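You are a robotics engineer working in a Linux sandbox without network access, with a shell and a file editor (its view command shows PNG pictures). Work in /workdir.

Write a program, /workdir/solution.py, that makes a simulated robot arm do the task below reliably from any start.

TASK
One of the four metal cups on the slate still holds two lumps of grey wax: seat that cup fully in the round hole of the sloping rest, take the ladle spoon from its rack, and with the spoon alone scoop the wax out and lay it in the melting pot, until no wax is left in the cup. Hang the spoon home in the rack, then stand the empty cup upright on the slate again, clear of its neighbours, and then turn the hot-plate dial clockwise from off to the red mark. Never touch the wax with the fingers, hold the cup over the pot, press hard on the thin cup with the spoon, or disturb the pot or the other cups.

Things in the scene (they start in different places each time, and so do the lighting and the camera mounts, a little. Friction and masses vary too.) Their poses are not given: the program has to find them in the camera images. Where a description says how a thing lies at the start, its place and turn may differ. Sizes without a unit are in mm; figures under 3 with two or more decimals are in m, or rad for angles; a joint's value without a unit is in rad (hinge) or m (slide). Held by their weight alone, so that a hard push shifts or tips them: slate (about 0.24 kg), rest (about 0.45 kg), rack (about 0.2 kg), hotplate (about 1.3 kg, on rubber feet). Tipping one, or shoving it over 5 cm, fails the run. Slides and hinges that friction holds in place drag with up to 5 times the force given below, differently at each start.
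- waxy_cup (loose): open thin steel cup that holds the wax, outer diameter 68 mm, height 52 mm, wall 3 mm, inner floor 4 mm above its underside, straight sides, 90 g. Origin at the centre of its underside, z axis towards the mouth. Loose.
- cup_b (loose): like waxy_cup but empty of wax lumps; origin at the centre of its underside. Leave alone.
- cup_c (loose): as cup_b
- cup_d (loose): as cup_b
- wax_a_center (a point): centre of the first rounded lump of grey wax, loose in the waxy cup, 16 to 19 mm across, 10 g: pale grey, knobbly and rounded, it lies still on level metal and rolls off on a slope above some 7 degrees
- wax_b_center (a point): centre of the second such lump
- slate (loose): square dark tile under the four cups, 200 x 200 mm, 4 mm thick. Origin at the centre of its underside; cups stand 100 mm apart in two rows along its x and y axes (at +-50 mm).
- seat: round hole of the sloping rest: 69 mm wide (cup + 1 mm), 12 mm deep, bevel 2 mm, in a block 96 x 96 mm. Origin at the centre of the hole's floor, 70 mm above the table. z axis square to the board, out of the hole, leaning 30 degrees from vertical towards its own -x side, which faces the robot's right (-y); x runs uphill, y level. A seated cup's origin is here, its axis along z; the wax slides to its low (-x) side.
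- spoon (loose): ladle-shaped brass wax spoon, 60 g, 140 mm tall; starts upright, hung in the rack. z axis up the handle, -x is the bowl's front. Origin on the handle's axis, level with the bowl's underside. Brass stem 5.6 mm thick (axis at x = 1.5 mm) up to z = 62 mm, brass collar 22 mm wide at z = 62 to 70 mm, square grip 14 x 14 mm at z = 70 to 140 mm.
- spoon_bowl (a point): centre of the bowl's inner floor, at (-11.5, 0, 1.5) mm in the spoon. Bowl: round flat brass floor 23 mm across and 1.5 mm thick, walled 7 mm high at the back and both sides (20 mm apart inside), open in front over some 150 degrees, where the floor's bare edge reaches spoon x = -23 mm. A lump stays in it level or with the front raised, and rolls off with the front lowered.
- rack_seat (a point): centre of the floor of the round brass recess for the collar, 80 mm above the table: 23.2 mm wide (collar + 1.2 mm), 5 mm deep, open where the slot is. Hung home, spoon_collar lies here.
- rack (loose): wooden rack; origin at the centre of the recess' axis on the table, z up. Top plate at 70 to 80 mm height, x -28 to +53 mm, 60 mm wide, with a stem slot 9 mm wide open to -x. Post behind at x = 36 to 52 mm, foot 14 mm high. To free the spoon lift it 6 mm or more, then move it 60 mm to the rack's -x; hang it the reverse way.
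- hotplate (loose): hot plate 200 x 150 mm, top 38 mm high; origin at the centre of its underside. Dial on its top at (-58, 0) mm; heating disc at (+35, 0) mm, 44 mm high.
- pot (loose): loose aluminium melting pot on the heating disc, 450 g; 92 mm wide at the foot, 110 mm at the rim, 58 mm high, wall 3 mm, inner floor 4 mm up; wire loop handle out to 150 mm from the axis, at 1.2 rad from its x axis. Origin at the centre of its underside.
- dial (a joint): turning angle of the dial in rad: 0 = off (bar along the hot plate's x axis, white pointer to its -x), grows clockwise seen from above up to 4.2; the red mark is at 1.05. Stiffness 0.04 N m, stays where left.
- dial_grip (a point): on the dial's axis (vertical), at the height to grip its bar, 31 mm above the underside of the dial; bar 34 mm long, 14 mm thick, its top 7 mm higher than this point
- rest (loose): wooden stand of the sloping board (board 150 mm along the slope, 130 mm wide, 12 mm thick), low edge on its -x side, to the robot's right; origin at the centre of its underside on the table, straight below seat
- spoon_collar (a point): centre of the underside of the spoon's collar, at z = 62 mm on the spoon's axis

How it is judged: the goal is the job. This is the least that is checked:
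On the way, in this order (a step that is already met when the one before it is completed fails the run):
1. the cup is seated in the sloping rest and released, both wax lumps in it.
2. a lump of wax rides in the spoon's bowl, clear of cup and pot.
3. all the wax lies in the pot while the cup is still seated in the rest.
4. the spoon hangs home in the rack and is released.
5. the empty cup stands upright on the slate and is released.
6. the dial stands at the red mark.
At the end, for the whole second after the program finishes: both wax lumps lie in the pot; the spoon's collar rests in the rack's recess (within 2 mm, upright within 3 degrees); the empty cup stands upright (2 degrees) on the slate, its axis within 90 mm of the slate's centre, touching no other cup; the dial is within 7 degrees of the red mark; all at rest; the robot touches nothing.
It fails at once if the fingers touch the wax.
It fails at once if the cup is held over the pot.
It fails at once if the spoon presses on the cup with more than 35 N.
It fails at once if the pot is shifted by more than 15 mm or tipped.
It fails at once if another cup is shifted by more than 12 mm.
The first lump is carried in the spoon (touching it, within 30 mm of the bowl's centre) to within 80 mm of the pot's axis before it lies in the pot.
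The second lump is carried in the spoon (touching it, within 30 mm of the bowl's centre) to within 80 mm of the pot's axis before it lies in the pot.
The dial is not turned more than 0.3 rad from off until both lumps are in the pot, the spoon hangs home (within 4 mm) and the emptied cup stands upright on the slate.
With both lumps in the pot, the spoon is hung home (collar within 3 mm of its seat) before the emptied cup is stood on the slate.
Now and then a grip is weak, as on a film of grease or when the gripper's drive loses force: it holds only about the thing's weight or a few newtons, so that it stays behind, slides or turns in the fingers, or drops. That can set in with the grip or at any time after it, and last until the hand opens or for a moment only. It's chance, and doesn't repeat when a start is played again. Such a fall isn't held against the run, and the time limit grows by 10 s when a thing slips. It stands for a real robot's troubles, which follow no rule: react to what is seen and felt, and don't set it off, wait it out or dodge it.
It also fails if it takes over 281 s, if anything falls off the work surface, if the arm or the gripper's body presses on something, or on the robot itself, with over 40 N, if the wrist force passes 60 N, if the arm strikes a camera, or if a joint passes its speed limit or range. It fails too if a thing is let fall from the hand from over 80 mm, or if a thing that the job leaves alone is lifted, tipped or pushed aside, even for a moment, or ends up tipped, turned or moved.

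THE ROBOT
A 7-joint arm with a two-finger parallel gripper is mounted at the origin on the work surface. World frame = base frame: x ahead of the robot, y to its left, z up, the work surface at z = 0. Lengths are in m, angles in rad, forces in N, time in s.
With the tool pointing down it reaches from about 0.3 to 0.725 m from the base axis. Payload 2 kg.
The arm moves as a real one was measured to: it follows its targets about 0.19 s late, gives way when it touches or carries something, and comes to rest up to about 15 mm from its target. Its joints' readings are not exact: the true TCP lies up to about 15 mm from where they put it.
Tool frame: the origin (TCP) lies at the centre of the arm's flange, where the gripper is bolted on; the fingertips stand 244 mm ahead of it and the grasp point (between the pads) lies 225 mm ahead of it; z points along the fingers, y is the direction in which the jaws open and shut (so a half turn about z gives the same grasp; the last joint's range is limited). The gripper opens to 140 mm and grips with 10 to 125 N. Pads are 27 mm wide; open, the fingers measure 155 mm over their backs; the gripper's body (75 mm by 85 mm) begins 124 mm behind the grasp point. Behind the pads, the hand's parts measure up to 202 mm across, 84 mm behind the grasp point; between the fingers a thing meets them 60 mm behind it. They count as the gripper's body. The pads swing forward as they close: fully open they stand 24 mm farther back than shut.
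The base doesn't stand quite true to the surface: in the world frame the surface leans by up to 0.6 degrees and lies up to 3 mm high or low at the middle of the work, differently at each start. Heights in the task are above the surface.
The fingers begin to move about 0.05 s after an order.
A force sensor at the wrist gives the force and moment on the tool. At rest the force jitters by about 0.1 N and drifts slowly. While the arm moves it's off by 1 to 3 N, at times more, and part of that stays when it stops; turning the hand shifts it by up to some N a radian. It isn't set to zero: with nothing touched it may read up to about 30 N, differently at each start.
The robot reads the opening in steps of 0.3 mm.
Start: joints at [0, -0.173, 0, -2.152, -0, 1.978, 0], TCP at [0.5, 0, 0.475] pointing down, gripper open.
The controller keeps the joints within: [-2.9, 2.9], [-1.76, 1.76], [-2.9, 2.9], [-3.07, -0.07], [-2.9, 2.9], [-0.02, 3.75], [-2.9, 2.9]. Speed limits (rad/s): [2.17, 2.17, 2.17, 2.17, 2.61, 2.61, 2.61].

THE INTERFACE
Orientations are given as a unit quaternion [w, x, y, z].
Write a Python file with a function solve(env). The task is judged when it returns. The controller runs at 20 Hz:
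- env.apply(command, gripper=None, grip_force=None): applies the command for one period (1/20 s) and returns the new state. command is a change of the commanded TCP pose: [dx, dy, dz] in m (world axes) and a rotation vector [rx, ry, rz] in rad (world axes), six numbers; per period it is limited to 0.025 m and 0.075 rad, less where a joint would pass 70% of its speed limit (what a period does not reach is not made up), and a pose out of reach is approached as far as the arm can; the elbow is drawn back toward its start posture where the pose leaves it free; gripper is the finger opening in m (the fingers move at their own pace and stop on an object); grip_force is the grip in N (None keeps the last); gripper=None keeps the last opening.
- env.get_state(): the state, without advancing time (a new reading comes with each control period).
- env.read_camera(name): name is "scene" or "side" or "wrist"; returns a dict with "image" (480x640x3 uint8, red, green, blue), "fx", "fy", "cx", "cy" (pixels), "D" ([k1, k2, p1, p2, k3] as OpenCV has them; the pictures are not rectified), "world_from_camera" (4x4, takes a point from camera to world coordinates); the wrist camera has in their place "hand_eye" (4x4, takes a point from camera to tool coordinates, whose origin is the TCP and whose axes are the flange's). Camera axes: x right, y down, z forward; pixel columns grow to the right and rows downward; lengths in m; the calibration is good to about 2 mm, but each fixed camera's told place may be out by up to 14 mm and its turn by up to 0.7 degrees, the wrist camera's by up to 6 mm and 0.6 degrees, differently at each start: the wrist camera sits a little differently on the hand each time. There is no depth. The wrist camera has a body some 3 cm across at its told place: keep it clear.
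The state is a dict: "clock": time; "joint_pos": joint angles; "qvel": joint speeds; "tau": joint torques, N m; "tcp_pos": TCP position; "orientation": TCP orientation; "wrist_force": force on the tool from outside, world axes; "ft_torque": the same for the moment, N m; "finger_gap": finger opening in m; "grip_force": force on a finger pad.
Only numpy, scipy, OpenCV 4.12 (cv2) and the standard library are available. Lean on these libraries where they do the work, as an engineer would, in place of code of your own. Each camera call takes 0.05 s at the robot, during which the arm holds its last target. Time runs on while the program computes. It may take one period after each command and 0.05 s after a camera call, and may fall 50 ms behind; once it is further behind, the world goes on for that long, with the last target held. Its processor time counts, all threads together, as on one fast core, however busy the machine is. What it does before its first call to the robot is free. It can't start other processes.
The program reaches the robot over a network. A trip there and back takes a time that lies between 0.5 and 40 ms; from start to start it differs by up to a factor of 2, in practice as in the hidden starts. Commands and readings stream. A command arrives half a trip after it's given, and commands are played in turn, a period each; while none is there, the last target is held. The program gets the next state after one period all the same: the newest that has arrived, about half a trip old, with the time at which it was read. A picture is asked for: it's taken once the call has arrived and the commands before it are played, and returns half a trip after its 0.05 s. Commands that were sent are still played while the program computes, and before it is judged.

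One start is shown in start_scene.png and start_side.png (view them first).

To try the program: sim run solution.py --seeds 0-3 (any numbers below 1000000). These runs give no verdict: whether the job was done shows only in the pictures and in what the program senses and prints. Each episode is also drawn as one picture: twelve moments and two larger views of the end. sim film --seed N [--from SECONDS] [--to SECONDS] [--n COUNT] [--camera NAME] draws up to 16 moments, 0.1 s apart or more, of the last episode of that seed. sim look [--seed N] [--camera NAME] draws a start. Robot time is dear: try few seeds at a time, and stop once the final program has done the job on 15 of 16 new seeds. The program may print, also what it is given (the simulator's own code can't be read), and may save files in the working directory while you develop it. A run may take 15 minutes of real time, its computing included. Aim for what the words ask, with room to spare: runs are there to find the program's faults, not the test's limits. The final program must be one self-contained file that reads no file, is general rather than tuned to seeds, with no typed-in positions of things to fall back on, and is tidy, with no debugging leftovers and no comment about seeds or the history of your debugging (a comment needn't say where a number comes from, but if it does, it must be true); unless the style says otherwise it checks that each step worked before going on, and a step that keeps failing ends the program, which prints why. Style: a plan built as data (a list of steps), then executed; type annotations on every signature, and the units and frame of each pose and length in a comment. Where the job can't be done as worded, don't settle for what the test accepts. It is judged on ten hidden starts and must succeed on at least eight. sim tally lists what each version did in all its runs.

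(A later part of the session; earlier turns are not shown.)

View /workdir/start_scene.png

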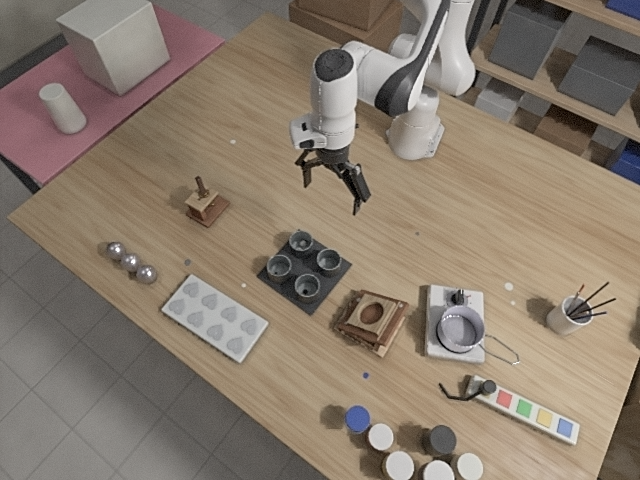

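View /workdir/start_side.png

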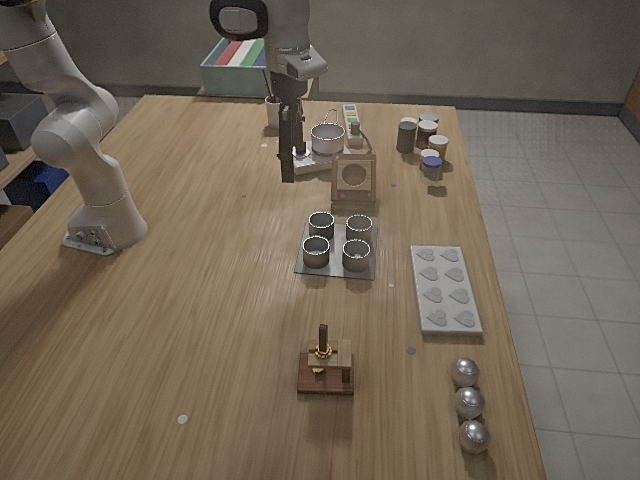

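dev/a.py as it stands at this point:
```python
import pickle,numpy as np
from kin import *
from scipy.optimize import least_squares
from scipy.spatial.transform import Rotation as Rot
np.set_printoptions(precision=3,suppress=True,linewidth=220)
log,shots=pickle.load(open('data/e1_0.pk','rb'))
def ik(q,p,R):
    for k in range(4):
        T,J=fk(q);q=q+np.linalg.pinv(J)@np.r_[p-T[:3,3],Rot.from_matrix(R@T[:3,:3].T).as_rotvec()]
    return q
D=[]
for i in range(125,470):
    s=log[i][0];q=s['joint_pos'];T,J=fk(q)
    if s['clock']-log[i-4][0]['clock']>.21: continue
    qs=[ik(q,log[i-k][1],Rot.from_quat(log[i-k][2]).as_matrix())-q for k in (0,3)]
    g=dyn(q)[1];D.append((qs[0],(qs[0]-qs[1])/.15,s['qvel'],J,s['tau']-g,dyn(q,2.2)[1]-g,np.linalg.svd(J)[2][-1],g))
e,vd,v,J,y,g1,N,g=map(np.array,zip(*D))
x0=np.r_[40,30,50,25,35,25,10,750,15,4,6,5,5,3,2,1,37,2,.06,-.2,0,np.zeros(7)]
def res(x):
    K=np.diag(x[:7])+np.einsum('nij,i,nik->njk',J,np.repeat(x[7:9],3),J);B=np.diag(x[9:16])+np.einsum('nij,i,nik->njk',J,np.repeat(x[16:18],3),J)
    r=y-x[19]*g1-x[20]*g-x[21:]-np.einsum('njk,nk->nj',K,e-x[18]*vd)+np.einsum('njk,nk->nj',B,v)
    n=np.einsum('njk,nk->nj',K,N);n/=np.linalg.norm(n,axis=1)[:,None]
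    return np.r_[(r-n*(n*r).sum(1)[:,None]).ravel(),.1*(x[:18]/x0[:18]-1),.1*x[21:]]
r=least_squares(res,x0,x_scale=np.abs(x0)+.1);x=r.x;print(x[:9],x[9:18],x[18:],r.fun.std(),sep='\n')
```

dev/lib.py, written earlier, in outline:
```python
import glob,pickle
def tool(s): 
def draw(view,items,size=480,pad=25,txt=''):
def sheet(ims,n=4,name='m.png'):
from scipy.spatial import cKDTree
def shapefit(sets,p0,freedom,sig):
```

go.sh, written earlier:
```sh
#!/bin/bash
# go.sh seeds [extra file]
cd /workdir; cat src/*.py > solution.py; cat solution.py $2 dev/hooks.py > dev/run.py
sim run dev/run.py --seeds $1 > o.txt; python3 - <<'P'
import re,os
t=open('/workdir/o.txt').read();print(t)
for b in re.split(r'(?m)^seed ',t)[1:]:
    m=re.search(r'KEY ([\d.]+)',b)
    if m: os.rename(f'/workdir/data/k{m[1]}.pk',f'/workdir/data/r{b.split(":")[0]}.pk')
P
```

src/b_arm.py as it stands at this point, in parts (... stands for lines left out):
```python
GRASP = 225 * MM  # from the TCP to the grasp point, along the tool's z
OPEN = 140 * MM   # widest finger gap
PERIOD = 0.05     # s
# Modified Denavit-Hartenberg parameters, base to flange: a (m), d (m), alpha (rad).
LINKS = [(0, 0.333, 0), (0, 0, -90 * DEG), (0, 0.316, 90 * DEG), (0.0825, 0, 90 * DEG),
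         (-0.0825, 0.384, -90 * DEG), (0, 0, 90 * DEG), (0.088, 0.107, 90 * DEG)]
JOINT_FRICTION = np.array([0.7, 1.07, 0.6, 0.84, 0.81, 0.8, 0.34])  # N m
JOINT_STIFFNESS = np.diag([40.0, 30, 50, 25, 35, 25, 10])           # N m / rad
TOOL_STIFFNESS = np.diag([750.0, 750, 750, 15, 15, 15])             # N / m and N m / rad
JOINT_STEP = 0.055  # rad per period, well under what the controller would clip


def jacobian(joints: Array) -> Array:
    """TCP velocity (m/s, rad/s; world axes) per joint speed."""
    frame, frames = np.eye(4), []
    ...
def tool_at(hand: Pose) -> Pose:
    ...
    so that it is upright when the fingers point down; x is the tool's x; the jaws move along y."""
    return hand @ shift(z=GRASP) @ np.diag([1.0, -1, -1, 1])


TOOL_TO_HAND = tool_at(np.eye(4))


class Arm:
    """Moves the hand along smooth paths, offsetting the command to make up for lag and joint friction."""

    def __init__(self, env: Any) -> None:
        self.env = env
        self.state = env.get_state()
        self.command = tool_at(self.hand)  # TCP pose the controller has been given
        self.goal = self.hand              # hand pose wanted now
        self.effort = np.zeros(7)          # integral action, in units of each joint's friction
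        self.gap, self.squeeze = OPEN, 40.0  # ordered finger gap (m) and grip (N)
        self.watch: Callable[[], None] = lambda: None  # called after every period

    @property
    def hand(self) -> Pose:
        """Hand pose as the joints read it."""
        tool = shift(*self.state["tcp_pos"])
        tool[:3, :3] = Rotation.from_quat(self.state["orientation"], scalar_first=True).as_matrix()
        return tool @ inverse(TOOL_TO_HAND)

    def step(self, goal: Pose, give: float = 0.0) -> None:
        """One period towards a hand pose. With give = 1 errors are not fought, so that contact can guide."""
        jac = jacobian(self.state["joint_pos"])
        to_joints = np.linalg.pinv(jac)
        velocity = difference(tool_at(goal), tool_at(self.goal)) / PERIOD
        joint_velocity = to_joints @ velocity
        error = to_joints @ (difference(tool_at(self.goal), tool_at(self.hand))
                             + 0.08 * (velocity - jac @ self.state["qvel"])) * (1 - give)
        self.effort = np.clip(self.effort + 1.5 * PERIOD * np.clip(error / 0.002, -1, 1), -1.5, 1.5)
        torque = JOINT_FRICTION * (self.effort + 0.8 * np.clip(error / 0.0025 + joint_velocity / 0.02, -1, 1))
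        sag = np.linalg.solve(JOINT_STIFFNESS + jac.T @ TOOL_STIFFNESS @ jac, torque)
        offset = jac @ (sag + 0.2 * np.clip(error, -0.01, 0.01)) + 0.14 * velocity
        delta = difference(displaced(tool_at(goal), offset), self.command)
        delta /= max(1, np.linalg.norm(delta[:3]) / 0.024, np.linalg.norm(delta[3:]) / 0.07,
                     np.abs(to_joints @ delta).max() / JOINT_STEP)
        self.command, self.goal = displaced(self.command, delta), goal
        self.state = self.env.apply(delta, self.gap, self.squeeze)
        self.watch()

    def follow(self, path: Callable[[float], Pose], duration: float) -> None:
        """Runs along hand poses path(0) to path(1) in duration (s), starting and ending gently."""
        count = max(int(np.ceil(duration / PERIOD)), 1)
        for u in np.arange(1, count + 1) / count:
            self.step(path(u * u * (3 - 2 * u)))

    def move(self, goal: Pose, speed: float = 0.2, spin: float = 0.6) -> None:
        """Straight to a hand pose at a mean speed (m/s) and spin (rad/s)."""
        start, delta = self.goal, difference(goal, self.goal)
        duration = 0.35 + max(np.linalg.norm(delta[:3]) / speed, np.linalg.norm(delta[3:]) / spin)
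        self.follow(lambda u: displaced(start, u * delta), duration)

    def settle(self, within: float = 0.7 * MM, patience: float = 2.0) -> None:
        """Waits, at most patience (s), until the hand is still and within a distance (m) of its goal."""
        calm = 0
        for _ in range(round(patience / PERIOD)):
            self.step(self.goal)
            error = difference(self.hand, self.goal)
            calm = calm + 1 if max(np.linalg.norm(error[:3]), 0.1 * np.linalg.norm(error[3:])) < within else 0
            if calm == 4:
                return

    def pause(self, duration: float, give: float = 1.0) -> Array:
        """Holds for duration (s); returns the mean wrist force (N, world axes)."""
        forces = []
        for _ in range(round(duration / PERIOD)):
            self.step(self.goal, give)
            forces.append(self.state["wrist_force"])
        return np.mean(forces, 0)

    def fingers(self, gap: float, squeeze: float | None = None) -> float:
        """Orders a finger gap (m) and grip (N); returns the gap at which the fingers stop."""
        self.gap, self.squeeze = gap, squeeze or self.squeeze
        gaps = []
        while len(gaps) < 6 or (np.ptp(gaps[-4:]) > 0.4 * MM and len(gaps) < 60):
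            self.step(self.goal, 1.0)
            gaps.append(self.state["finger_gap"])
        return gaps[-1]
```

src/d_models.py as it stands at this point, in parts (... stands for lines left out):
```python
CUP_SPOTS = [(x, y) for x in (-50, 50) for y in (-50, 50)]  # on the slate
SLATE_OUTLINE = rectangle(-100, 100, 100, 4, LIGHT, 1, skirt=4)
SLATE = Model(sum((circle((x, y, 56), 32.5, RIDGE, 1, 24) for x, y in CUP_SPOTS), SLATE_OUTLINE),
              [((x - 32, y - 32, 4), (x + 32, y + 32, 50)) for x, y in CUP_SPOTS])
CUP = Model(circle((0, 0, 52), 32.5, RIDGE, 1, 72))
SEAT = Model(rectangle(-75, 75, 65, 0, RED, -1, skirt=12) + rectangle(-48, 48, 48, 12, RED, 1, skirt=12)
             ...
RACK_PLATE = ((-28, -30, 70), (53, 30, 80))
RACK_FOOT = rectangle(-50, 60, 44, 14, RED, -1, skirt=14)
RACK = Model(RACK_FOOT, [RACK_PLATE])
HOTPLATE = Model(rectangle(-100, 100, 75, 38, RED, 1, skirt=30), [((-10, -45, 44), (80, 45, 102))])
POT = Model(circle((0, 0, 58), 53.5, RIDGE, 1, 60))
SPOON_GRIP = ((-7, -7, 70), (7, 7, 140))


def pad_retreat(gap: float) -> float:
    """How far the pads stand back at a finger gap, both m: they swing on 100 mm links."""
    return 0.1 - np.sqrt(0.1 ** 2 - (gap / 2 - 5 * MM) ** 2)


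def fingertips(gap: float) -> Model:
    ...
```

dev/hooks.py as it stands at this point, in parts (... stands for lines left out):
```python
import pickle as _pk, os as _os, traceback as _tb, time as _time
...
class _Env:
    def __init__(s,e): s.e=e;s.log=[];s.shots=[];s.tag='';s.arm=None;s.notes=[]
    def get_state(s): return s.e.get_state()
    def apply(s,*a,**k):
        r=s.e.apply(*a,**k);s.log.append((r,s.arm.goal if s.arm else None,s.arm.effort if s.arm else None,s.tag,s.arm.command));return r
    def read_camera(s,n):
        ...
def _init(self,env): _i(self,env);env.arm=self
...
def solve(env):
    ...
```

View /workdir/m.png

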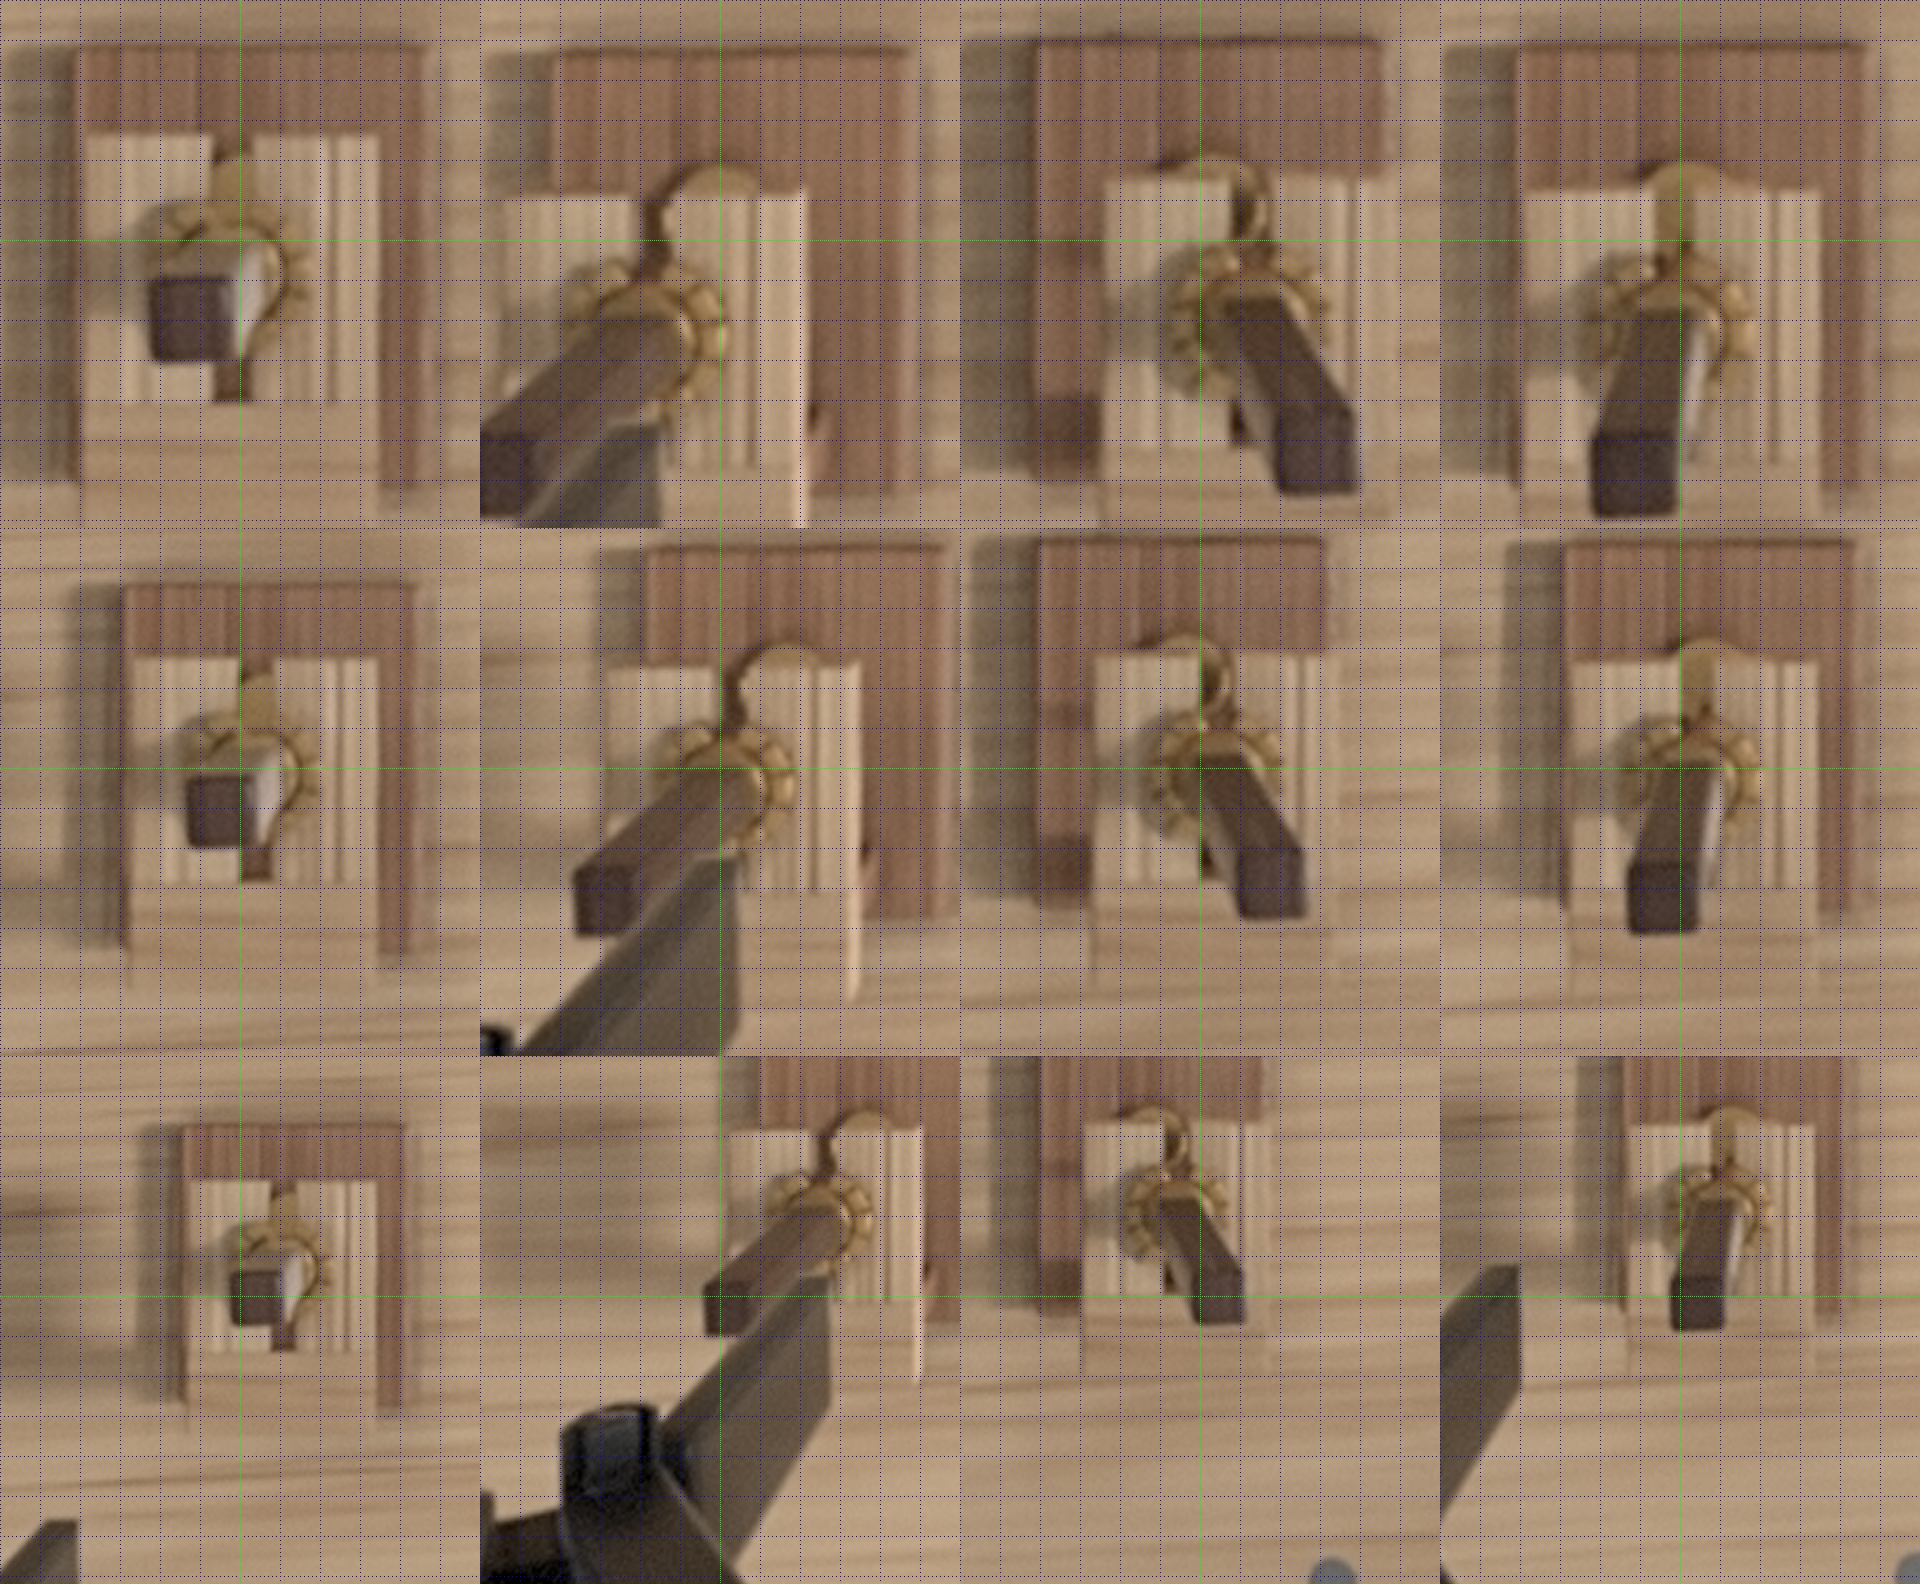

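```bash
cd /workdir; python3 - <<'E'
t=open('src/b_arm.py').read()
t=t.replace("TOOL_STIFFNESS = np.diag([750.0, 750, 750, 15, 15, 15])             # N / m and N m / rad","""JOINT_DAMPING = np.diag([4.0, 6, 5, 5, 3, 2, 1])                    # N m s / rad
TOOL_STIFFNESS = np.diag([400.0, 400, 400, 15, 15, 15])             # N / m and N m / rad
TOOL_DAMPING = np.diag([37.0, 37, 37, 2, 2, 2])                     # N s / m and N m s / rad
TOOL_INERTIA = np.diag([5.0, 5, 5, 0, 0, 0])                        # kg""")
t=t[:t.index('class Arm')]+'''class Arm:
    """Moves the hand along smooth paths, offsetting the command to make up for damping and joint friction."""

    def __init__(self, env: Any) -> None:
        self.env = env
        self.state = env.get_state()
        self.command = tool_at(self.hand)  # TCP pose the controller has been given
        self.goals = [self.hand] * 5       # the hand poses wanted in the last periods, newest last
        self.breakaway = np.zeros(7)       # quick integral action, in units of each joint's friction
        self.load = np.zeros(7)            # slow integral action, same units
        self.gap, self.squeeze = OPEN, 60.0  # ordered finger gap (m) and grip (N)
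        self.watch: Callable[[], None] = lambda: None  # called after every period

    @property
    def hand(self) -> Pose:
        """Hand pose as the joints read it."""
        tool = shift(*self.state["tcp_pos"])
        tool[:3, :3] = Rotation.from_quat(self.state["orientation"], scalar_first=True).as_matrix()
        return tool @ inverse(TOOL_TO_HAND)

    @property
    def goal(self) -> Pose:
        return self.goals[-1]

    def step(self, goal: Pose, soft: Array | None = None) -> None:
        """One period towards a hand pose. Errors along the soft directions (rows of unit vectors, world
        axes) are not fought, so that contact can guide the hand."""
        self.goals = self.goals[1:] + [goal]
        tools, hand = [tool_at(pose) for pose in self.goals], self.hand
        then, _, before, velocity = (difference(b, a) / PERIOD for a, b in zip(tools, tools[1:]))
        jac = jacobian(self.state["joint_pos"])
        to_joints = np.linalg.pinv(jac)
        # The arm answers some two periods late, so it is compared with the goal of that time.
        error = difference(tools[1], tool_at(hand)) + 0.15 * (then - jac @ self.state["qvel"])
        if soft is not None:
            error[:3] -= soft.T @ soft @ (error[:3] - np.cross(error[3:], GRASP * hand[:3, 2]))
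        error = to_joints @ error
        heading_for = np.clip(error / 0.0028 + to_joints @ velocity / 0.011, -1, 1)
        urge = np.clip(error / 0.0017, -1, 1) * PERIOD
        self.breakaway *= np.where(self.breakaway * heading_for < 0, 1 - 0.7 * np.abs(heading_for), 1)
        self.breakaway = np.clip(self.breakaway + 1.1 * urge, -1, 1)
        self.load = np.clip(self.load + 0.15 * urge, -1, 1)
        torque = (JOINT_FRICTION * (0.55 * heading_for + self.breakaway + self.load)
                  + 0.95 * (JOINT_DAMPING @ to_joints + jac.T @ TOOL_DAMPING) @ velocity
                  + jac.T @ TOOL_INERTIA @ (velocity - before) / PERIOD)
        lead = np.linalg.solve(JOINT_STIFFNESS + jac.T @ TOOL_STIFFNESS @ jac, torque)
        delta = difference(displaced(tools[-1], jac @ (lead + 0.22 * np.clip(error, -0.01, 0.01))), self.command)
        delta /= max(1, np.linalg.norm(delta[:3]) / 0.024, np.linalg.norm(delta[3:]) / 0.07,
                     np.abs(to_joints @ delta).max() / JOINT_STEP)
        self.command = displaced(self.command, delta)
        self.state = self.env.apply(delta, self.gap, self.squeeze)
        self.watch()

    def follow(self, path: Callable[[float], Pose], duration: float, soft: Array | None = None) -> None:
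        """Runs along hand poses path(0) to path(1) in duration (s), starting and ending gently."""
        count = max(int(np.ceil(duration / PERIOD)), 1)
        for u in np.arange(1, count + 1) / count:
            self.step(path(u * u * (3 - 2 * u)), soft)

    def move(self, goal: Pose, speed: float = 0.2, spin: float = 0.65, soft: Array | None = None) -> None:
        """Straight to a hand pose at a mean speed (m/s) and spin (rad/s)."""
        start, delta = self.goal, difference(goal, self.goal)
        duration = 0.4 + max(np.linalg.norm(delta[:3]) / speed, np.linalg.norm(delta[3:]) / spin)
        self.follow(lambda u: displaced(start, u * delta), duration, soft)

    def settle(self, within: float = 0.7 * MM, patience: float = 2.0) -> None:
        """Waits, at most patience (s), until the hand stays within a distance (m) of its goal."""
        calm = 0
        for _ in range(round(patience / PERIOD)):
            self.step(self.goal)
            error = difference(self.hand, self.goal)
            calm = calm + 1 if max(np.linalg.norm(error[:3]), 0.1 * np.linalg.norm(error[3:])) < within else 0
            if calm == 4:
                return

    def pause(self, duration: float, soft: Array | None = None) -> Array:
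        """Holds for duration (s); returns the mean wrist force (N, world axes)."""
        forces = []
        for _ in range(round(duration / PERIOD)):
            self.step(self.goal, soft)
            forces.append(self.state["wrist_force"])
        return np.mean(forces, 0)

    def relax(self) -> None:
        """Makes the place where the hand is its goal."""
        self.goals = [self.hand] * 5
        self.breakaway[:] = 0

    def press(self, way: Array, limit: float, zero: Array, speed: float = 0.012, soft: Array | None = None) -> bool:
        """Moves by way (m, world) at a speed (m/s) until the force against it passes limit (N) above the
        wrist reading zero (N, world). Returns whether it did."""
        start, length, felt = self.goal, np.linalg.norm(way), [0.0]
        for travelled in np.arange(speed * PERIOD, length + 4 * speed * PERIOD, speed * PERIOD):
            self.step(shift(*(way * min(travelled / length, 1))) @ start, soft)
            felt.append((zero - self.state["wrist_force"]) @ way / length)
            if min(felt[-2:]) > limit:
                return True
        return False

    def fingers(self, gap: float, soft: Array | None = None) -> float:
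        """Orders a finger gap (m); returns the gap at which the fingers stop."""
        self.gap, gaps = gap, []
        while len(gaps) < 6 or (np.ptp(gaps[-4:]) > 0.4 * MM and len(gaps) < 60):
            self.step(self.goal, soft)
            gaps.append(self.state["finger_gap"])
        return gaps[-1]

'''
open('src/b_arm.py','w').write(t)
t=open('src/d_models.py').read()
a=t.index('SEAT =');b=t.index('def pad_retreat')
t=t[:a]+'''SEAT_TILT = 30 * DEG
REST = Model(rectangle(-75, 75, 65, 0, RED, -1, skirt=12) + rectangle(-48, 48, 48, 12, RED, 1, skirt=12)
             + circle((0, 0, 10), 34.5, RED, 1, 60, skirt=10, hole=True))
# Blur moves an edge some 0.5 mm towards its dark side; the close-range models allow for it.
SEAT_BLOCK = rectangle(-48.4, 48.4, 48.4, 12, LIGHT, -1)
SEAT = Model(rectangle(-75.5, 73.4, 64.5, 0, RED, -1) + SEAT_BLOCK[:12] + SEAT_BLOCK[24:]
             + circle((0, 0, 10), 33.8, LIGHT, -1, 48, hole=True, arc=(70, 290)))
RACK_FOOT = Model(rectangle(-49, 62, 44.5, 14, RED, -1, skirt=14), [((-28, -30, 70), (53, 30, 80))])
RACK_PLATE = rectangle(-28.3, 53, 30.3, 80, LIGHT, -1)
RACK = Model(RACK_FOOT.edges + RACK_PLATE[:7] + RACK_PLATE[29:41] + RACK_PLATE[43:], RACK_FOOT.boxes)
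RACK_WITH_SPOON = Model(RACK.edges + rectangle(-6.8, 6.8, 6.8, 158, LIGHT, 1, 10)[:30],
                        [*RACK.boxes, ((-6, -6, 88), (6, 6, 157))])
BOWL = Model(circle((-11.5, 0, 1), 11.5, BRASS, -1, 40, arc=(50, 310)))
HOTPLATE = Model(rectangle(-100, 100, 75, 38, RED, 1, skirt=30), [((-10, -45, 44), (80, 45, 102))])
POT = Model(circle((0, 0, 58), 53.5, RIDGE, 1, 60))
DIAL = Model(line((-14, 0, 38), (-4, 0, 38), (0, 1, 0), RIDGE, 1, 12) + rectangle(-17, 17, 7, 38, LIGHT, 1, 8))


'''+t[b:]+'''

def find_lumps(view: View, cup: Pose) -> list[tuple[Array, float]]:
    """The two places in a cup that look most like a pale ball: centre (cup frame, m) and score."""
    axis = span(36 * MM, 0.5 * MM)
    plane = np.stack(np.broadcast_arrays(axis[:, None], axis, 12.5 * MM), -1)
    light = np.log(view.sample(view.project(transform(cup, plane)))[..., LIGHT] + 0.05)
    eye = transform(inverse(cup), view.camera[:3, 3])
    at_mouth = plane + (eye - plane) * (52 * MM - plane[..., 2:]) / (eye[2] - plane[..., 2:])
    shows = np.linalg.norm(at_mouth[..., :2], axis=-1) < 29 * MM
    slope = np.stack(np.gradient(light, 0.5), -1) * shows[..., None]
    slope = (slope / (np.linalg.norm(slope, axis=-1, keepdims=True) + 0.03)).astype(np.float32)
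    around = np.stack(np.broadcast_arrays(span(12, 0.5)[:, None], span(12, 0.5)), -1)
    distance = np.linalg.norm(around, axis=-1, keepdims=True) + 1e-9
    ring = np.exp(-0.5 * ((distance - 7.5) / 1.2) ** 2)
    inward = -around / distance * ring / ring.sum()
    score = sum(cv2.filter2D(slope[..., k], -1, inward[..., k]) for k in range(2))
    score[np.linalg.norm(plane[..., :2], axis=-1) > 24.5 * MM] = -1
    lumps = []
    for _ in range(2):
        best = np.unravel_index(score.argmax(), score.shape)
        lumps.append((plane[best], float(score[best])))
        score[np.linalg.norm(plane - plane[best], axis=-1) < 14 * MM] = -1
    return lumps

'''
open('src/d_models.py','w').write(t)
E
cat > src/e_job.py <<'E'

# ---------------------------------------------------------------- the job

ANY_WAY = np.eye(3)          # all directions soft
CUP_GRIP = shift(z=43 * MM)     # hand in the cup's frame
SPOON_GRIP = shift(z=100 * MM)  # hand in the spoon's frame
SPOON_HOME = shift(z=18 * MM)   # spoon in the rack's frame
BOWL_CENTRE = shift(x=-11.5 * MM)  # underside of the bowl in the spoon's frame
NEAR = (0.01, 0.01, 0.01, 0.02, 0.02, 0.1)  # freedom of a fit: m and rad
LUMP_SCORE = 0.3


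def require(condition: bool, why: str) -> None:
    if not condition:
        raise StepFailed(why)


def note(*a): pass


class Job:
    """What is known of the scene, and the steps of the job. Poses are in the world frame as the arm's
    joints read it, m; each is measured with the wrist camera from close to where it is used."""

    def __init__(self, env: Any) -> None:
        self.env, self.arm = env, Arm(env)
        self.mount = np.eye(4)  # correction of the wrist camera's told place, hand frame
        self.slate = self.seat = self.rack = self.hotplate = self.pot = self.cup = self.spot = np.eye(4)
        self.grip = np.eye(4)   # hand in the frame of the thing it holds
        self.home = np.eye(4)   # spoon hung in the rack
        self.delivered = 0      # lumps laid in the pot

    # ---- looking

    def look(self) -> View:
        shot = self.env.read_camera("wrist")
        self.arm.state = self.env.get_state()
        return View(shot, self.arm.hand @ self.mount @ TOOL_TO_HAND @ shot["hand_eye"])

    def look_from(self, hand: Pose, speed: float = 0.2) -> View:
        self.arm.move(hand, speed)
        self.arm.settle(2 * MM, 1.0)
        return self.look()

    def locate(self, view: View, model: Model, guess: Pose, reach: float, name: str,
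               freedom: Sequence[float] = NEAR, agree: float = 0.55) -> Pose:
        """A thing's pose from a guess that may be out by reach (m) along its own x and y."""
        if reach > 0.02:
            guess, _ = search(view, model, guess, grid(span(reach, 4 * MM), span(reach, 4 * MM), span(8 * MM, 8 * MM)),
                              span(12 * DEG, 4 * DEG), 4 * MM)
            reach = 4 * MM
        offsets = grid(span(reach, MM), span(reach, MM), span(4 * MM, 4 * MM)) @ guess[:3, :3].T
        guess, _ = search(view, model, guess, offsets, [0], 2.5 * MM)
        pose, share = fit([(view, model)], guess, freedom, (4, 3, 2))
        note(name, view, model, pose, share)
        require(share > agree, f"cannot make out the {name} ({share:.0%} of its edges seen)")
        return pose

    def travel(self, hand: Pose, height: float, speed: float = 0.2) -> None:
        """To a hand pose, going across at no less than a height (m, world z)."""
        for end in (self.arm.goal, hand):
            if end[2, 3] < height - 5 * MM:
                self.arm.move(shift(z=height - end[2, 3]) @ end, speed)
        self.arm.move(hand, speed)

    def survey(self) -> None:
        """Finds the four stands roughly, anywhere within reach, in the scene camera's picture."""
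        shot = self.env.read_camera("scene")
        view = View(shot, shot["world_from_camera"])
        places = grid(np.arange(0.28, 0.78, 0.012), span(0.6, 0.012), [0])
        places = places[np.linalg.norm(places, axis=1) < 0.78]
        sloping = upright((0, 0, 70 * MM), 90 * DEG) @ turn(y=-SEAT_TILT)
        found = []
        for name, model, stance in (("slate", Model(SLATE_OUTLINE), np.eye(4)), ("hot plate", HOTPLATE, np.eye(4)),
                                    ("rest", REST, sloping), ("rack", RACK_FOOT, np.eye(4))):
            pose, _ = search(view, Model(model.edges[::2]), stance, places, span(40 * DEG, 10 * DEG), 10 * MM)
            pose, score = search(view, model, pose, grid(span(15 * MM, 3 * MM), span(15 * MM, 3 * MM), [0]),
                                 span(12 * DEG, 3 * DEG), 5 * MM)
            note(name, view, model, pose, score)
            require(score > 0.35, f"the scene camera does not show the {name}")
            places = places[np.linalg.norm(places[:, :2] - pose[:2, 3], axis=1) > 0.16]
            found.append(pose)
        self.slate, self.hotplate, self.seat, self.rack = found

    def calibrate(self) -> None:
        """Finds where the wrist camera sits from the fingertips, seen against bare table."""
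        things = np.array([pose[:2, 3] for pose in (self.slate, self.hotplate, self.seat, self.rack)])
        bearings = span(30 * DEG, 10 * DEG)
        room = [np.linalg.norm(things - 0.3 * np.array([np.cos(b), np.sin(b)]), axis=1).min() for b in bearings]
        self.arm.move(turn(z=bearings[np.argmax(room)]) @ shift(0.33, 0, 0.2) @ turn(y=25 * DEG))
        sights = []
        for gap in (OPEN, 100 * MM):
            gap = self.arm.fingers(gap)
            shot = self.env.read_camera("wrist")
            sights.append((View(shot, TOOL_TO_HAND @ shot["hand_eye"]), fingertips(gap)))
        guess, _ = search(*sights[0], np.eye(4), grid(span(9 * MM, MM), span(9 * MM, MM), span(8 * MM, 2 * MM)),
                          [0], 2 * MM)
        pose, share = fit(sights, guess, (5 * MM, 5 * MM, 5 * MM, 1e-5, 1e-5, 0.005))
        note("fingers", *sights[0], pose, share)
        require(share > 0.6, "cannot make out the fingertips")
        self.mount = inverse(pose)

    def find_pot(self) -> None:
        self.arm.gap = OPEN
        view = self.look_from(self.hotplate @ shift(0.06, 0, 0.21))
        self.hotplate = self.locate(view, HOTPLATE, self.hotplate, 0.05, "hot plate")
        self.pot = self.locate(view, POT, self.hotplate @ shift(35 * MM, 0, 44 * MM), 15 * MM, "pot",
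                               (0.01, 0.01, 0.002, 1e-3, 1e-3, 1e-3), 0.3)

    def find_seat(self) -> None:
        self.arm.move(self.seat @ shift(0.03, 0, 0.15))
        self.arm.settle(2 * MM, 1.0)
        self.seat = self.locate(self.look(), SEAT, self.seat, 0.05, "seat")
        self.seat = self.locate(self.look_from(self.seat @ CUP_GRIP @ shift(z=10 * MM), 0.12), SEAT, self.seat, 5 * MM, "seat")
        self.arm.move(self.seat @ shift(z=0.13))

    def find_waxy_cup(self) -> None:
        yaw = heading(self.seat)
        view = self.look_from(upright(self.slate[:3, 3], yaw) @ shift(0.07, 0, 0.18))
        self.slate = self.locate(view, SLATE, self.slate, 0.05, "slate")
        spots = [self.slate @ shift(x * MM, y * MM, 4 * MM) @ turn(z=yaw - heading(self.slate)) for x, y in CUP_SPOTS]
        scores = [find_lumps(view, spot)[1][1] for spot in spots]
        note("scores", [np.array([l[1] for l in find_lumps(view, spot)]) for spot in spots])
        self.spot = self.cup = spots[int(np.argmax(scores))]

    # ---- the cup

    def sight_cup(self, view: View, guess: Pose, reach: float) -> Pose:
        """The cup's pose from its rim; its lean is taken from the guess."""
        return self.locate(view, CUP, guess, reach, "cup", (0.005, 0.005, 0.005, 1e-4, 1e-4, 1e-4), 0.45)

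    def take_cup(self) -> None:
        arm = self.arm
        arm.gap = 92 * MM
        self.cup = self.sight_cup(self.look_from(self.cup @ CUP_GRIP @ shift(z=45 * MM)), self.cup, 10 * MM)
        arm.move(self.cup @ CUP_GRIP @ shift(z=-4 * MM), 0.06)
        arm.settle()
        gap = arm.fingers(0.05, ANY_WAY)
        require(abs(gap - 68 * MM) < 4 * MM, f"the fingers closed to {gap / MM:.0f} mm on the cup")
        view = self.look()
        self.cup = self.sight_cup(view, self.cup, 4 * MM)
        self.grip = inverse(self.cup) @ arm.hand
        note("grip", difference(self.grip, np.eye(4)) * 1e3, gap, arm.state["grip_force"])

    def check_cup(self) -> None:
        view = self.look()
        self.cup = self.sight_cup(view, self.arm.hand @ inverse(self.grip), 4 * MM)
        self.grip = inverse(self.cup) @ self.arm.hand
        note("grip", difference(self.grip, np.eye(4)) * 1e3, self.arm.state["grip_force"])

    def seat_cup(self) -> None:
        arm = self.arm
        self.take_cup()
        arm.move(shift(z=75 * MM) @ arm.goal, 0.1)
        self.check_cup()
        arm.move(self.seat @ shift(-0.01, 0, 0.05) @ self.grip, 0.12, 0.4)
        arm.move(self.seat @ shift(z=17 * MM) @ self.grip, 0.05)
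        self.check_cup()
        axis = self.seat[:3, 2]
        for dx, dy in ((0, 0), (-2.5, 0), (2.5, 0), (0, 2.5), (0, -2.5), (-5, 0), (5, 0)):
            arm.move(self.seat @ shift(dx * MM, dy * MM, 17 * MM) @ self.grip, 0.03)
            arm.settle()
            zero = arm.pause(0.2)
            arm.press(-22 * MM * axis, 2, zero)
            arm.press(-20 * MM * axis, 6, zero, soft=self.seat[:3, :2].T)
            at = (inverse(self.seat) @ arm.hand @ inverse(self.grip))[:3, 3]
            note("pressed", at * 1e3, (arm.state["wrist_force"] - zero) @ self.seat[:3, :3])
            arm.relax()
            if at[2] < 5 * MM:
                break
        else:
            raise StepFailed("the cup does not go into the hole")
        arm.pause(0.2)
        arm.fingers(92 * MM)
        self.cup = self.sight_cup(self.look(), self.seat, 6 * MM)
        note("seated", (inverse(self.seat) @ self.cup)[:3, 3] * 1e3)
        arm.move(self.seat @ shift(z=0.1), 0.1)
        view = self.look_from(self.seat @ shift(0.07, 0, 0.13))
        self.cup = self.sight_cup(view, self.cup, 6 * MM)
        note("lumps", [(c * 1e3, s) for c, s in find_lumps(view, self.cup)])

    def stand_cup(self) -> None:
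        arm = self.arm
        arm.move(self.cup @ shift(z=0.17))
        self.take_cup()
        arm.move(arm.goal @ shift(z=22 * MM), 0.03)
        self.check_cup()
        arm.move(arm.goal @ shift(-0.01, 0, 0.03), 0.08)
        arm.move(self.spot @ shift(z=75 * MM) @ self.grip, 0.15, 0.5)
        arm.move(self.spot @ shift(z=10 * MM) @ self.grip, 0.07)
        arm.settle(1.5 * MM)
        self.check_cup()
        require(arm.press(np.array([0, 0, -25 * MM]), 3, arm.pause(0.2)), "the cup does not meet the slate")
        arm.relax()
        arm.fingers(92 * MM)
        arm.move(self.spot @ shift(z=0.11), 0.1)
        view = self.look_from(self.spot @ shift(0.06, 0, 0.17))
        self.cup = self.sight_cup(view, self.spot, 8 * MM)
        note("stood", (inverse(self.spot) @ self.cup)[:3, 3] * 1e3)

    # ---- the spoon

    def take_spoon(self) -> None:
        arm = self.arm
        arm.gap = OPEN
        self.travel(self.rack @ shift(0.02, 0, 0.215), 0.2)
        arm.settle(2 * MM, 1.0)
        self.rack = self.locate(self.look(), RACK_WITH_SPOON, self.rack, 0.05, "rack", (0.01, 0.01, 0.003, 0.015, 0.015, 0.1))
        arm.gap = 80 * MM
        for height in (0.08, 0.025):
            view = self.look_from(self.rack @ SPOON_HOME @ SPOON_GRIP @ shift(z=height), 0.1)
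            self.rack = self.locate(view, RACK_WITH_SPOON, self.rack, 4 * MM, "rack", (0.01, 0.01, 0.003, 0.015, 0.015, 0.1))
        arm.gap = 30 * MM
        arm.move(self.rack @ SPOON_HOME @ SPOON_GRIP, 0.05)
        arm.settle(0.5 * MM)
        gap = arm.fingers(0.0, ANY_WAY)
        require(abs(gap - 14 * MM) < 3 * MM, f"the fingers closed to {gap / MM:.0f} mm on the spoon")
        arm.relax()
        self.look()
        self.home = self.rack @ SPOON_HOME
        self.grip = inverse(self.home) @ arm.hand
        self.hung = arm.hand
        note("grip", difference(self.grip, np.eye(4)) * 1e3, gap, arm.state["grip_force"])
        arm.move(self.hung @ shift(z=13 * MM), 0.02)
        arm.settle()
        self.look()
        arm.move(self.hung @ shift(-65 * MM, 0, 13 * MM), 0.04)
        self.look()

    def bowl_to(self, bowl: Pose) -> Pose:
        """Hand pose that puts the bowl's underside at a pose."""
        return bowl @ inverse(BOWL_CENTRE) @ self.grip

    @property
    def bowl(self) -> Pose:
        return self.arm.hand @ inverse(self.grip) @ BOWL_CENTRE

    def scoop(self) -> None:
        arm = self.arm
        self.travel(self.bowl_to(self.cup @ shift(45 * MM, 0, 80 * MM)), 0.26)
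        arm.settle(2 * MM, 1.0)
        view = self.look()
        cup = self.cup = self.sight_cup(view, self.cup, 8 * MM)
        lumps = find_lumps(view, cup)
        note("lumps", [(c * 1e3, s) for c, s in lumps])
        side = float(np.clip(lumps[0][0][1] * 1.1, -11 * MM, 11 * MM))
        dip = turn(y=-3 * DEG)
        arm.move(self.bowl_to(cup @ shift(7 * MM, side, 70 * MM) @ dip), 0.1)
        arm.move(self.bowl_to(cup @ shift(7 * MM, side, 17 * MM) @ dip), 0.06)
        arm.settle()
        zero = arm.pause(0.2)
        require(arm.press(-28 * MM * cup[:3, 2], 1.8, zero, 0.01), "the spoon does not meet the cup's floor")
        arm.relax()
        arm.pause(0.2)
        view = self.look()
        cup = self.cup = self.sight_cup(view, cup, 3 * MM)
        at = (inverse(cup) @ self.bowl)[:3, 3]
        spoon = shift(*((4.6 * MM - at[2]) * cup[:3, 2])) @ arm.hand @ inverse(self.grip)
        spoon, share = fit([(view, BOWL)], spoon, (0.004, 0.004, 0.004, 1e-4, 1e-4, 1e-4), (6, 4, 3))
        note("bowl", view, BOWL, spoon, share)
        eye, seen = transform(inverse(cup), view.camera[:3, 3]), (inverse(cup) @ spoon @ BOWL_CENTRE)[:3, 3]
        onfloor = seen + (eye - seen) * (4.6 * MM - seen[2]) / (eye[2] - seen[2])
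        spoon = shift(*(cup[:3, :3] @ (onfloor - seen))) @ spoon
        self.grip = inverse(spoon) @ arm.hand
        note("touch", at * 1e3, onfloor * 1e3, difference(self.grip, np.eye(4)) * 1e3)
        end = -np.sqrt((19.5 * MM) ** 2 - side ** 2)
        normal = cup[:3, 2:3].T
        arm.move(self.bowl_to(cup @ shift(onfloor[0] - 2 * MM, side, 3 * MM) @ dip), 0.02, soft=normal)
        hit = arm.press((end - 1 * MM - onfloor[0] + 2 * MM) * cup[:3, 0], 4, zero, 0.012, soft=normal)
        note("slid", hit, (inverse(cup) @ self.bowl)[:3, 3] * 1e3, end * 1e3, (arm.state["wrist_force"] - zero) @ cup[:3, :3])
        arm.relax()
        self.look()

        def raise_front(u: float) -> Pose:
            pitch = np.interp(u, (0, 0.1, 0.7, 1), (-3, 0, 30, 38)) * DEG
            lip_height = np.interp(u, (0, 0.1, 0.7, 1), (4, 6, 22, 36)) * MM
            y = side * (1 - 0.5 * u)
            x = -np.sqrt((19 * MM) ** 2 - y ** 2) - 11.5 * MM
            return self.bowl_to(cup @ shift(x, y, lip_height) @ turn(y=pitch) @ shift(x=11.5 * MM))

        arm.move(raise_front(0), 0.02)
        arm.follow(raise_front, 4.5)
        self.look()
        arm.move(self.bowl_to(cup @ shift(-8 * MM, 0, 72 * MM) @ turn(y=38 * DEG)), 0.04)
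        self.look()
        level = upright((0, 0, 0), heading(cup))
        over = shift(*self.pot[:3, 3]) @ level
        carry = turn(y=8 * DEG)
        arm.move(shift(z=max(0.0, 0.15 - self.bowl[2, 3])) @ arm.goal, 0.06)
        arm.move(self.bowl_to(over @ shift(15 * MM, 0, 0.15 - over[2, 3]) @ carry), 0.1)
        self.look()
        low = over @ shift(15 * MM, 0, (16 if self.delivered == 0 else 30) * MM)
        arm.move(self.bowl_to(low @ carry), 0.07)
        arm.follow(lambda u: self.bowl_to(low @ turn(y=(8 - 33 * u) * DEG)), 1.5)
        arm.pause(0.4)
        self.look()
        arm.move(self.bowl_to(over @ shift(0, 0, 0.16 - over[2, 3]) @ turn(y=-25 * DEG)), 0.1)
        self.look()
        self.delivered += 1

    def hang_spoon(self) -> None:
        arm = self.arm
        self.travel(self.hung @ shift(-65 * MM, 0, 13 * MM), 0.26)
        arm.settle()
        self.look()
        arm.move(self.hung @ shift(z=13 * MM), 0.04)
        arm.settle(0.4 * MM)
        self.look()
        for dx, dy in ((0, 0), (-1, 0), (1, 0), (0, 1), (0, -1), (-2, 0), (2, 0)):
            arm.move(self.hung @ shift(dx * MM, dy * MM, 8 * MM), 0.02)
            arm.settle(0.4 * MM)
            zero = arm.pause(0.2)
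            arm.press(-15 * MM * self.hung[:3, 2], 3, zero, 0.008)
            at = (inverse(self.hung) @ arm.hand)[:3, 3]
            note("pressed", at * 1e3, (arm.state["wrist_force"] - zero) @ self.hung[:3, :3])
            arm.relax()
            if at[2] < 2 * MM:
                break
        else:
            raise StepFailed("the collar does not go into the recess")
        arm.fingers(80 * MM)
        arm.move(arm.goal @ shift(z=0.08), 0.1)
        self.locate(self.look(), RACK_WITH_SPOON, self.rack, 4 * MM, "rack")

    # ---- the dial

    def turn_dial(self) -> None:
        arm = self.arm
        arm.gap = OPEN
        self.travel(self.hotplate @ shift(-0.02, 0, 0.16), 0.21)
        arm.settle(2 * MM, 1.0)
        self.hotplate = self.locate(self.look(), HOTPLATE, self.hotplate, 8 * MM, "hot plate")
        dial = self.hotplate @ shift(-58 * MM, 0, 38 * MM)
        arm.gap = 50 * MM
        view = self.look_from(dial @ shift(z=75 * MM), 0.1)
        dial = self.locate(view, DIAL, dial, 4 * MM, "dial", (0.004, 0.004, 0.001, 1e-4, 1e-4, 0.03), 0.3)
        arm.move(dial @ shift(z=43 * MM), 0.05)
        arm.settle()
        gap = arm.fingers(0.0, ANY_WAY)
        require(abs(gap - 14 * MM) < 3 * MM, f"the fingers closed to {gap / MM:.0f} mm on the dial")
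        arm.relax()
        start = arm.goal
        arm.follow(lambda u: start @ turn(z=-1.05 * u), 2.5)
        arm.settle(MM, 1.5)
        note("turned", difference(arm.hand, start))
        arm.relax()
        arm.fingers(40 * MM)
        arm.move(arm.goal @ shift(z=0.06), 0.1)
        arm.gap = OPEN
        view = self.look_from(dial @ shift(0.05, 0, 0.11))
        self.locate(view, DIAL, dial @ turn(z=-1.05), 4 * MM, "dial", (0.004, 0.004, 0.001, 1e-4, 1e-4, 0.1), 0.3)


@dataclass(frozen=True)
class Step:
    name: str
    action: Callable[[Job], None]
    tries: int = 1


PLAN = [
    Step("survey the table", Job.survey),
    Step("calibrate the wrist camera", Job.calibrate),
    Step("find the pot", Job.find_pot),
    Step("find the seat", Job.find_seat),
    Step("find the waxy cup", Job.find_waxy_cup),
    Step("seat the cup", Job.seat_cup),
    Step("take the spoon", Job.take_spoon),
    Step("scoop", Job.scoop),
    Step("scoop", Job.scoop),
    Step("hang the spoon", Job.hang_spoon),
    Step("stand the cup", Job.stand_cup),
    Step("turn the dial", Job.turn_dial),
]


def solve(env: Any) -> None:
    job = Job(env)
    for step in PLAN:
        note("step", step.name)
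        step.action(job)
E
cat >> dev/hooks.py <<'E'
def note(name,*a):
    t='%6.1f'%_E.arm.state['clock']
    if name=='step': _E.tag=a[0]
    if a and isinstance(a[0],View):
        v,m,p,sh=a;_E.notes.append((name,len(_E.shots)-1,v.camera,m.edges.__dict__,m.boxes,p,sh,t))
        print(t,name,p[:3,3]*1e3,'yaw %.1f lean %.1f share %.2f'%(heading(p)/DEG,lean(p,np.eye(4))/DEG,sh))
    else: print(t,name,*a)
E
sed -i 's/s.arm.effort if/s.arm.load if/' dev/hooks.py
cat > dev/show.py <<'E'
from lib import *
import sys
log,shots,notes=pickle.load(open(f'data/r{sys.argv[1]}.pk','rb'))
ims=[draw(View(shots[i][2],cam),[(Model(Edges(**e),b),p)],320,12,f'{t} {n} {sh:.2f}') for n,i,cam,e,b,p,sh,t in notes[4:]]
sheet(ims,6)
ims=[]
for i,(t,n,c,s) in enumerate(shots):
    if n=='wrist' and ('scoop' in t or 'spoon' in t or 'wax' in t):
        im=cv2.resize(c['image'][150:330,240:420,::-1],(320,320),interpolation=cv2.INTER_CUBIC);cv2.putText(im,'%d %.1f %s'%(i,s['clock'],t),(4,16),0,.5,(255,0,0),2);ims.append(im)
if ims: sheet(ims,6,'m2.png')
E
dev/go.sh 1; python3 dev/show.py 1
```

```text
seed 1: ran (164.13 s, 1.52 s of it while the program computed)
  peaks (forces smoothed over 0.04 s; joint_speed as a share of its limit): {'wrist_N': 14.68, 'joint_speed': 0.45}
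  printed:
       0.0 step survey the table
       0.0 slate [ 544. -219.    0.] yaw 4.0 lean 0.0 share 0.92
       0.0 hot plate [475. 342.   0.] yaw 6.0 lean 0.0 share 1.00
       0.0 rest [508.  30.  70.] yaw 97.0 lean 30.0 share 0.88
       0.0 rack [ 484. -483.    0.] yaw -20.0 lean 0.0 share 0.91
       0.0 step calibrate the wrist camera
       3.1 fingers [ 2.26 -3.88  1.53] yaw 0.1 lean 0.0 share 0.99
       3.1 step find the pot
       7.4 hot plate [481.85 341.47  -9.25] yaw 6.8 lean 0.4 share 0.95
       7.4 pot [516.57 346.02  45.37] yaw 6.8 lean 0.4 share 0.68
       7.4 step find the seat
      11.3 seat [504.36  15.36  67.45] yaw 95.8 lean 29.7 share 0.95
      13.0 seat [503.65  17.74  67.48] yaw 96.1 lean 29.6 share 0.93
      13.8 step find the waxy cup
      15.4 slate [ 540.8  -230.17    1.38] yaw 4.0 lean 1.1 share 0.99
      15.4 scores [array([0.35, 0.29]), array([0.76, 0.61]), array([0.35, 0.28]), array([0.29, 0.19])]
      15.4 step seat the cup
      17.0 cup [ 486.33 -181.37    4.12] yaw 96.1 lean 1.1 share 0.86
      20.0 cup [ 485.42 -179.19    3.37] yaw 96.1 lean 1.1 share 0.64
      20.0 grip [-1.06 -0.27 40.69  2.88 -2.54  0.11] 0.06477999999999999 62.997672134806635
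      21.2 cup [ 484.23 -179.2    76.19] yaw 96.0 lean 1.1 share 0.58
      21.2 grip [-1.41 -0.23 41.61  2.88 -2.54  0.11] 62.993182302016066
      24.1 cup [505.37   8.56  83.58] yaw 96.1 lean 29.7 share 0.67
      24.1 grip [-1.04  0.3  39.31  2.88 -2.54  0.11] 63.05282762943534
      28.8 pressed [ 0.4  -1.03 -1.5 ] [1.41 2.22 6.82]
      29.5 cup [504.31  20.52  65.99] yaw 96.1 lean 29.6 share 0.71
      29.5 seated [ 1.61 -1.   -2.61]
      31.8 cup [505.44  17.09  67.92] yaw 96.1 lean 29.6 share 0.68
      31.8 lumps [(array([-21. ,  -6.5,  12.5]), 0.6928803324699402), (array([-18. ,  12.5,  12.5]), 0.5549565553665161)]
      31.8 step take the spoon
      35.7 rack [ 468.99 -505.91    2.46] yaw -19.3 lean 2.2 share 0.95
      36.8 rack [ 471.02 -504.61    1.11] yaw -19.6 lean 1.7 share 0.98
      38.3 rack [ 471.87 -503.19    1.26] yaw -19.6 lean 1.7 share 0.98
      41.6 grip [  0.35   0.84 100.22   0.52  -0.15  -0.47] 0.013271999999999999 58.20797681808472
      46.5 step scoop
      51.9 cup [505.25  15.    67.43] yaw 96.1 lean 29.6 share 0.85
      51.9 lumps [(array([-20.5,  -6. ,  12.5]), 0.673582911491394), (array([-18. ,  12.5,  12.5]), 0.5929357409477234)]
      56.7 cup [504.52  15.58  68.91] yaw 96.1 lean 29.6 share 0.67
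      56.7 bowl [513.98  14.65  94.54] yaw 96.1 lean 32.4 share 1.00
      56.7 touch [ 4.3  -9.33  0.07] [ 4.78 -8.68  4.6 ] [-0.36  0.21 95.73  0.52 -0.15 -0.47]
      59.3 slid False [-19.32  -6.71   4.49] -18.349114420047634 [2.69 1.28 2.5 ]
      76.4 step scoop
      79.8 cup [506.19  12.3   67.69] yaw 96.1 lean 29.6 share 0.83
      79.8 lumps [(array([-21. ,   4. ,  12.5]), 0.653561532497406), (array([-5. , -6.5, 12.5]), 0.21537581086158752)]
      84.7 cup [504.92  11.51  68.84] yaw 96.1 lean 29.6 share 0.65
      84.7 bowl [503.41  12.91  93.  ] yaw 96.2 lean 32.5 share 1.00
      84.7 touch [6.3  1.93 4.74] [6.16 1.91 4.6 ] [-0.2   0.23 95.86  0.52 -0.15 -0.47]
      87.5 slid False [-18.94   3.89   4.42] -18.9971050426111 [0.55 0.54 1.52]
     104.3 step hang the spoon
     119.3 pressed [ 1.21 -0.4   4.61] [-0.74  0.46  4.  ]
     122.2 pressed [-0.   -0.38  4.59] [-0.56  0.26  4.13]
     124.8 pressed [ 2.14 -0.34  4.64] [-0.4   0.56  3.11]
     127.2 pressed [ 0.22  1.13 -0.14] [-0.45  0.21  3.87]
     129.0 rack [ 471.72 -503.69    1.64] yaw -20.5 lean 1.8 share 0.95
     129.0 step stand the cup
     133.8 cup [504.06   8.67  64.97] yaw 96.1 lean 29.6 share 0.89
     135.8 cup [504.35  10.34  66.63] yaw 96.1 lean 29.6 share 0.67
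     135.8 grip [-2.83  0.29 39.41  0.41  0.59 -0.58] 0.06477999999999999 63.04753609379986
     137.0 cup [505.25  -0.72  84.78] yaw 96.1 lean 29.7 share 0.78
     137.0 grip [-2.85  0.24 39.44  0.41  0.59 -0.58] 63.01516975625418
     141.4 cup [ 486.57 -183.74   12.48] yaw 96.0 lean 1.1 share 0.68
     141.4 grip [-2.94 -0.34 41.1   0.41  0.59 -0.58] 63.01152326690499
     145.8 cup [ 491.27 -188.41    3.59] yaw 96.1 lean 1.1 share 1.00
     145.8 stood [-5.07 -3.3  -1.13]
     145.8 step turn the dial
     150.4 hot plate [479.92 343.63  -7.9 ] yaw 7.0 lean 0.1 share 0.92
     151.7 dial [422.41 339.51  33.77] yaw 6.8 lean 0.1 share 0.80
     158.9 turned [-0.   -0.   -0.   -0.01  0.   -1.05]
     162.6 dial [421.64 337.78  37.71] yaw -54.0 lean 0.1 share 0.82
    KEY 1.02634
seed 1 drawn, picture: /workdir/pics/film_40_1.png
1 run
```

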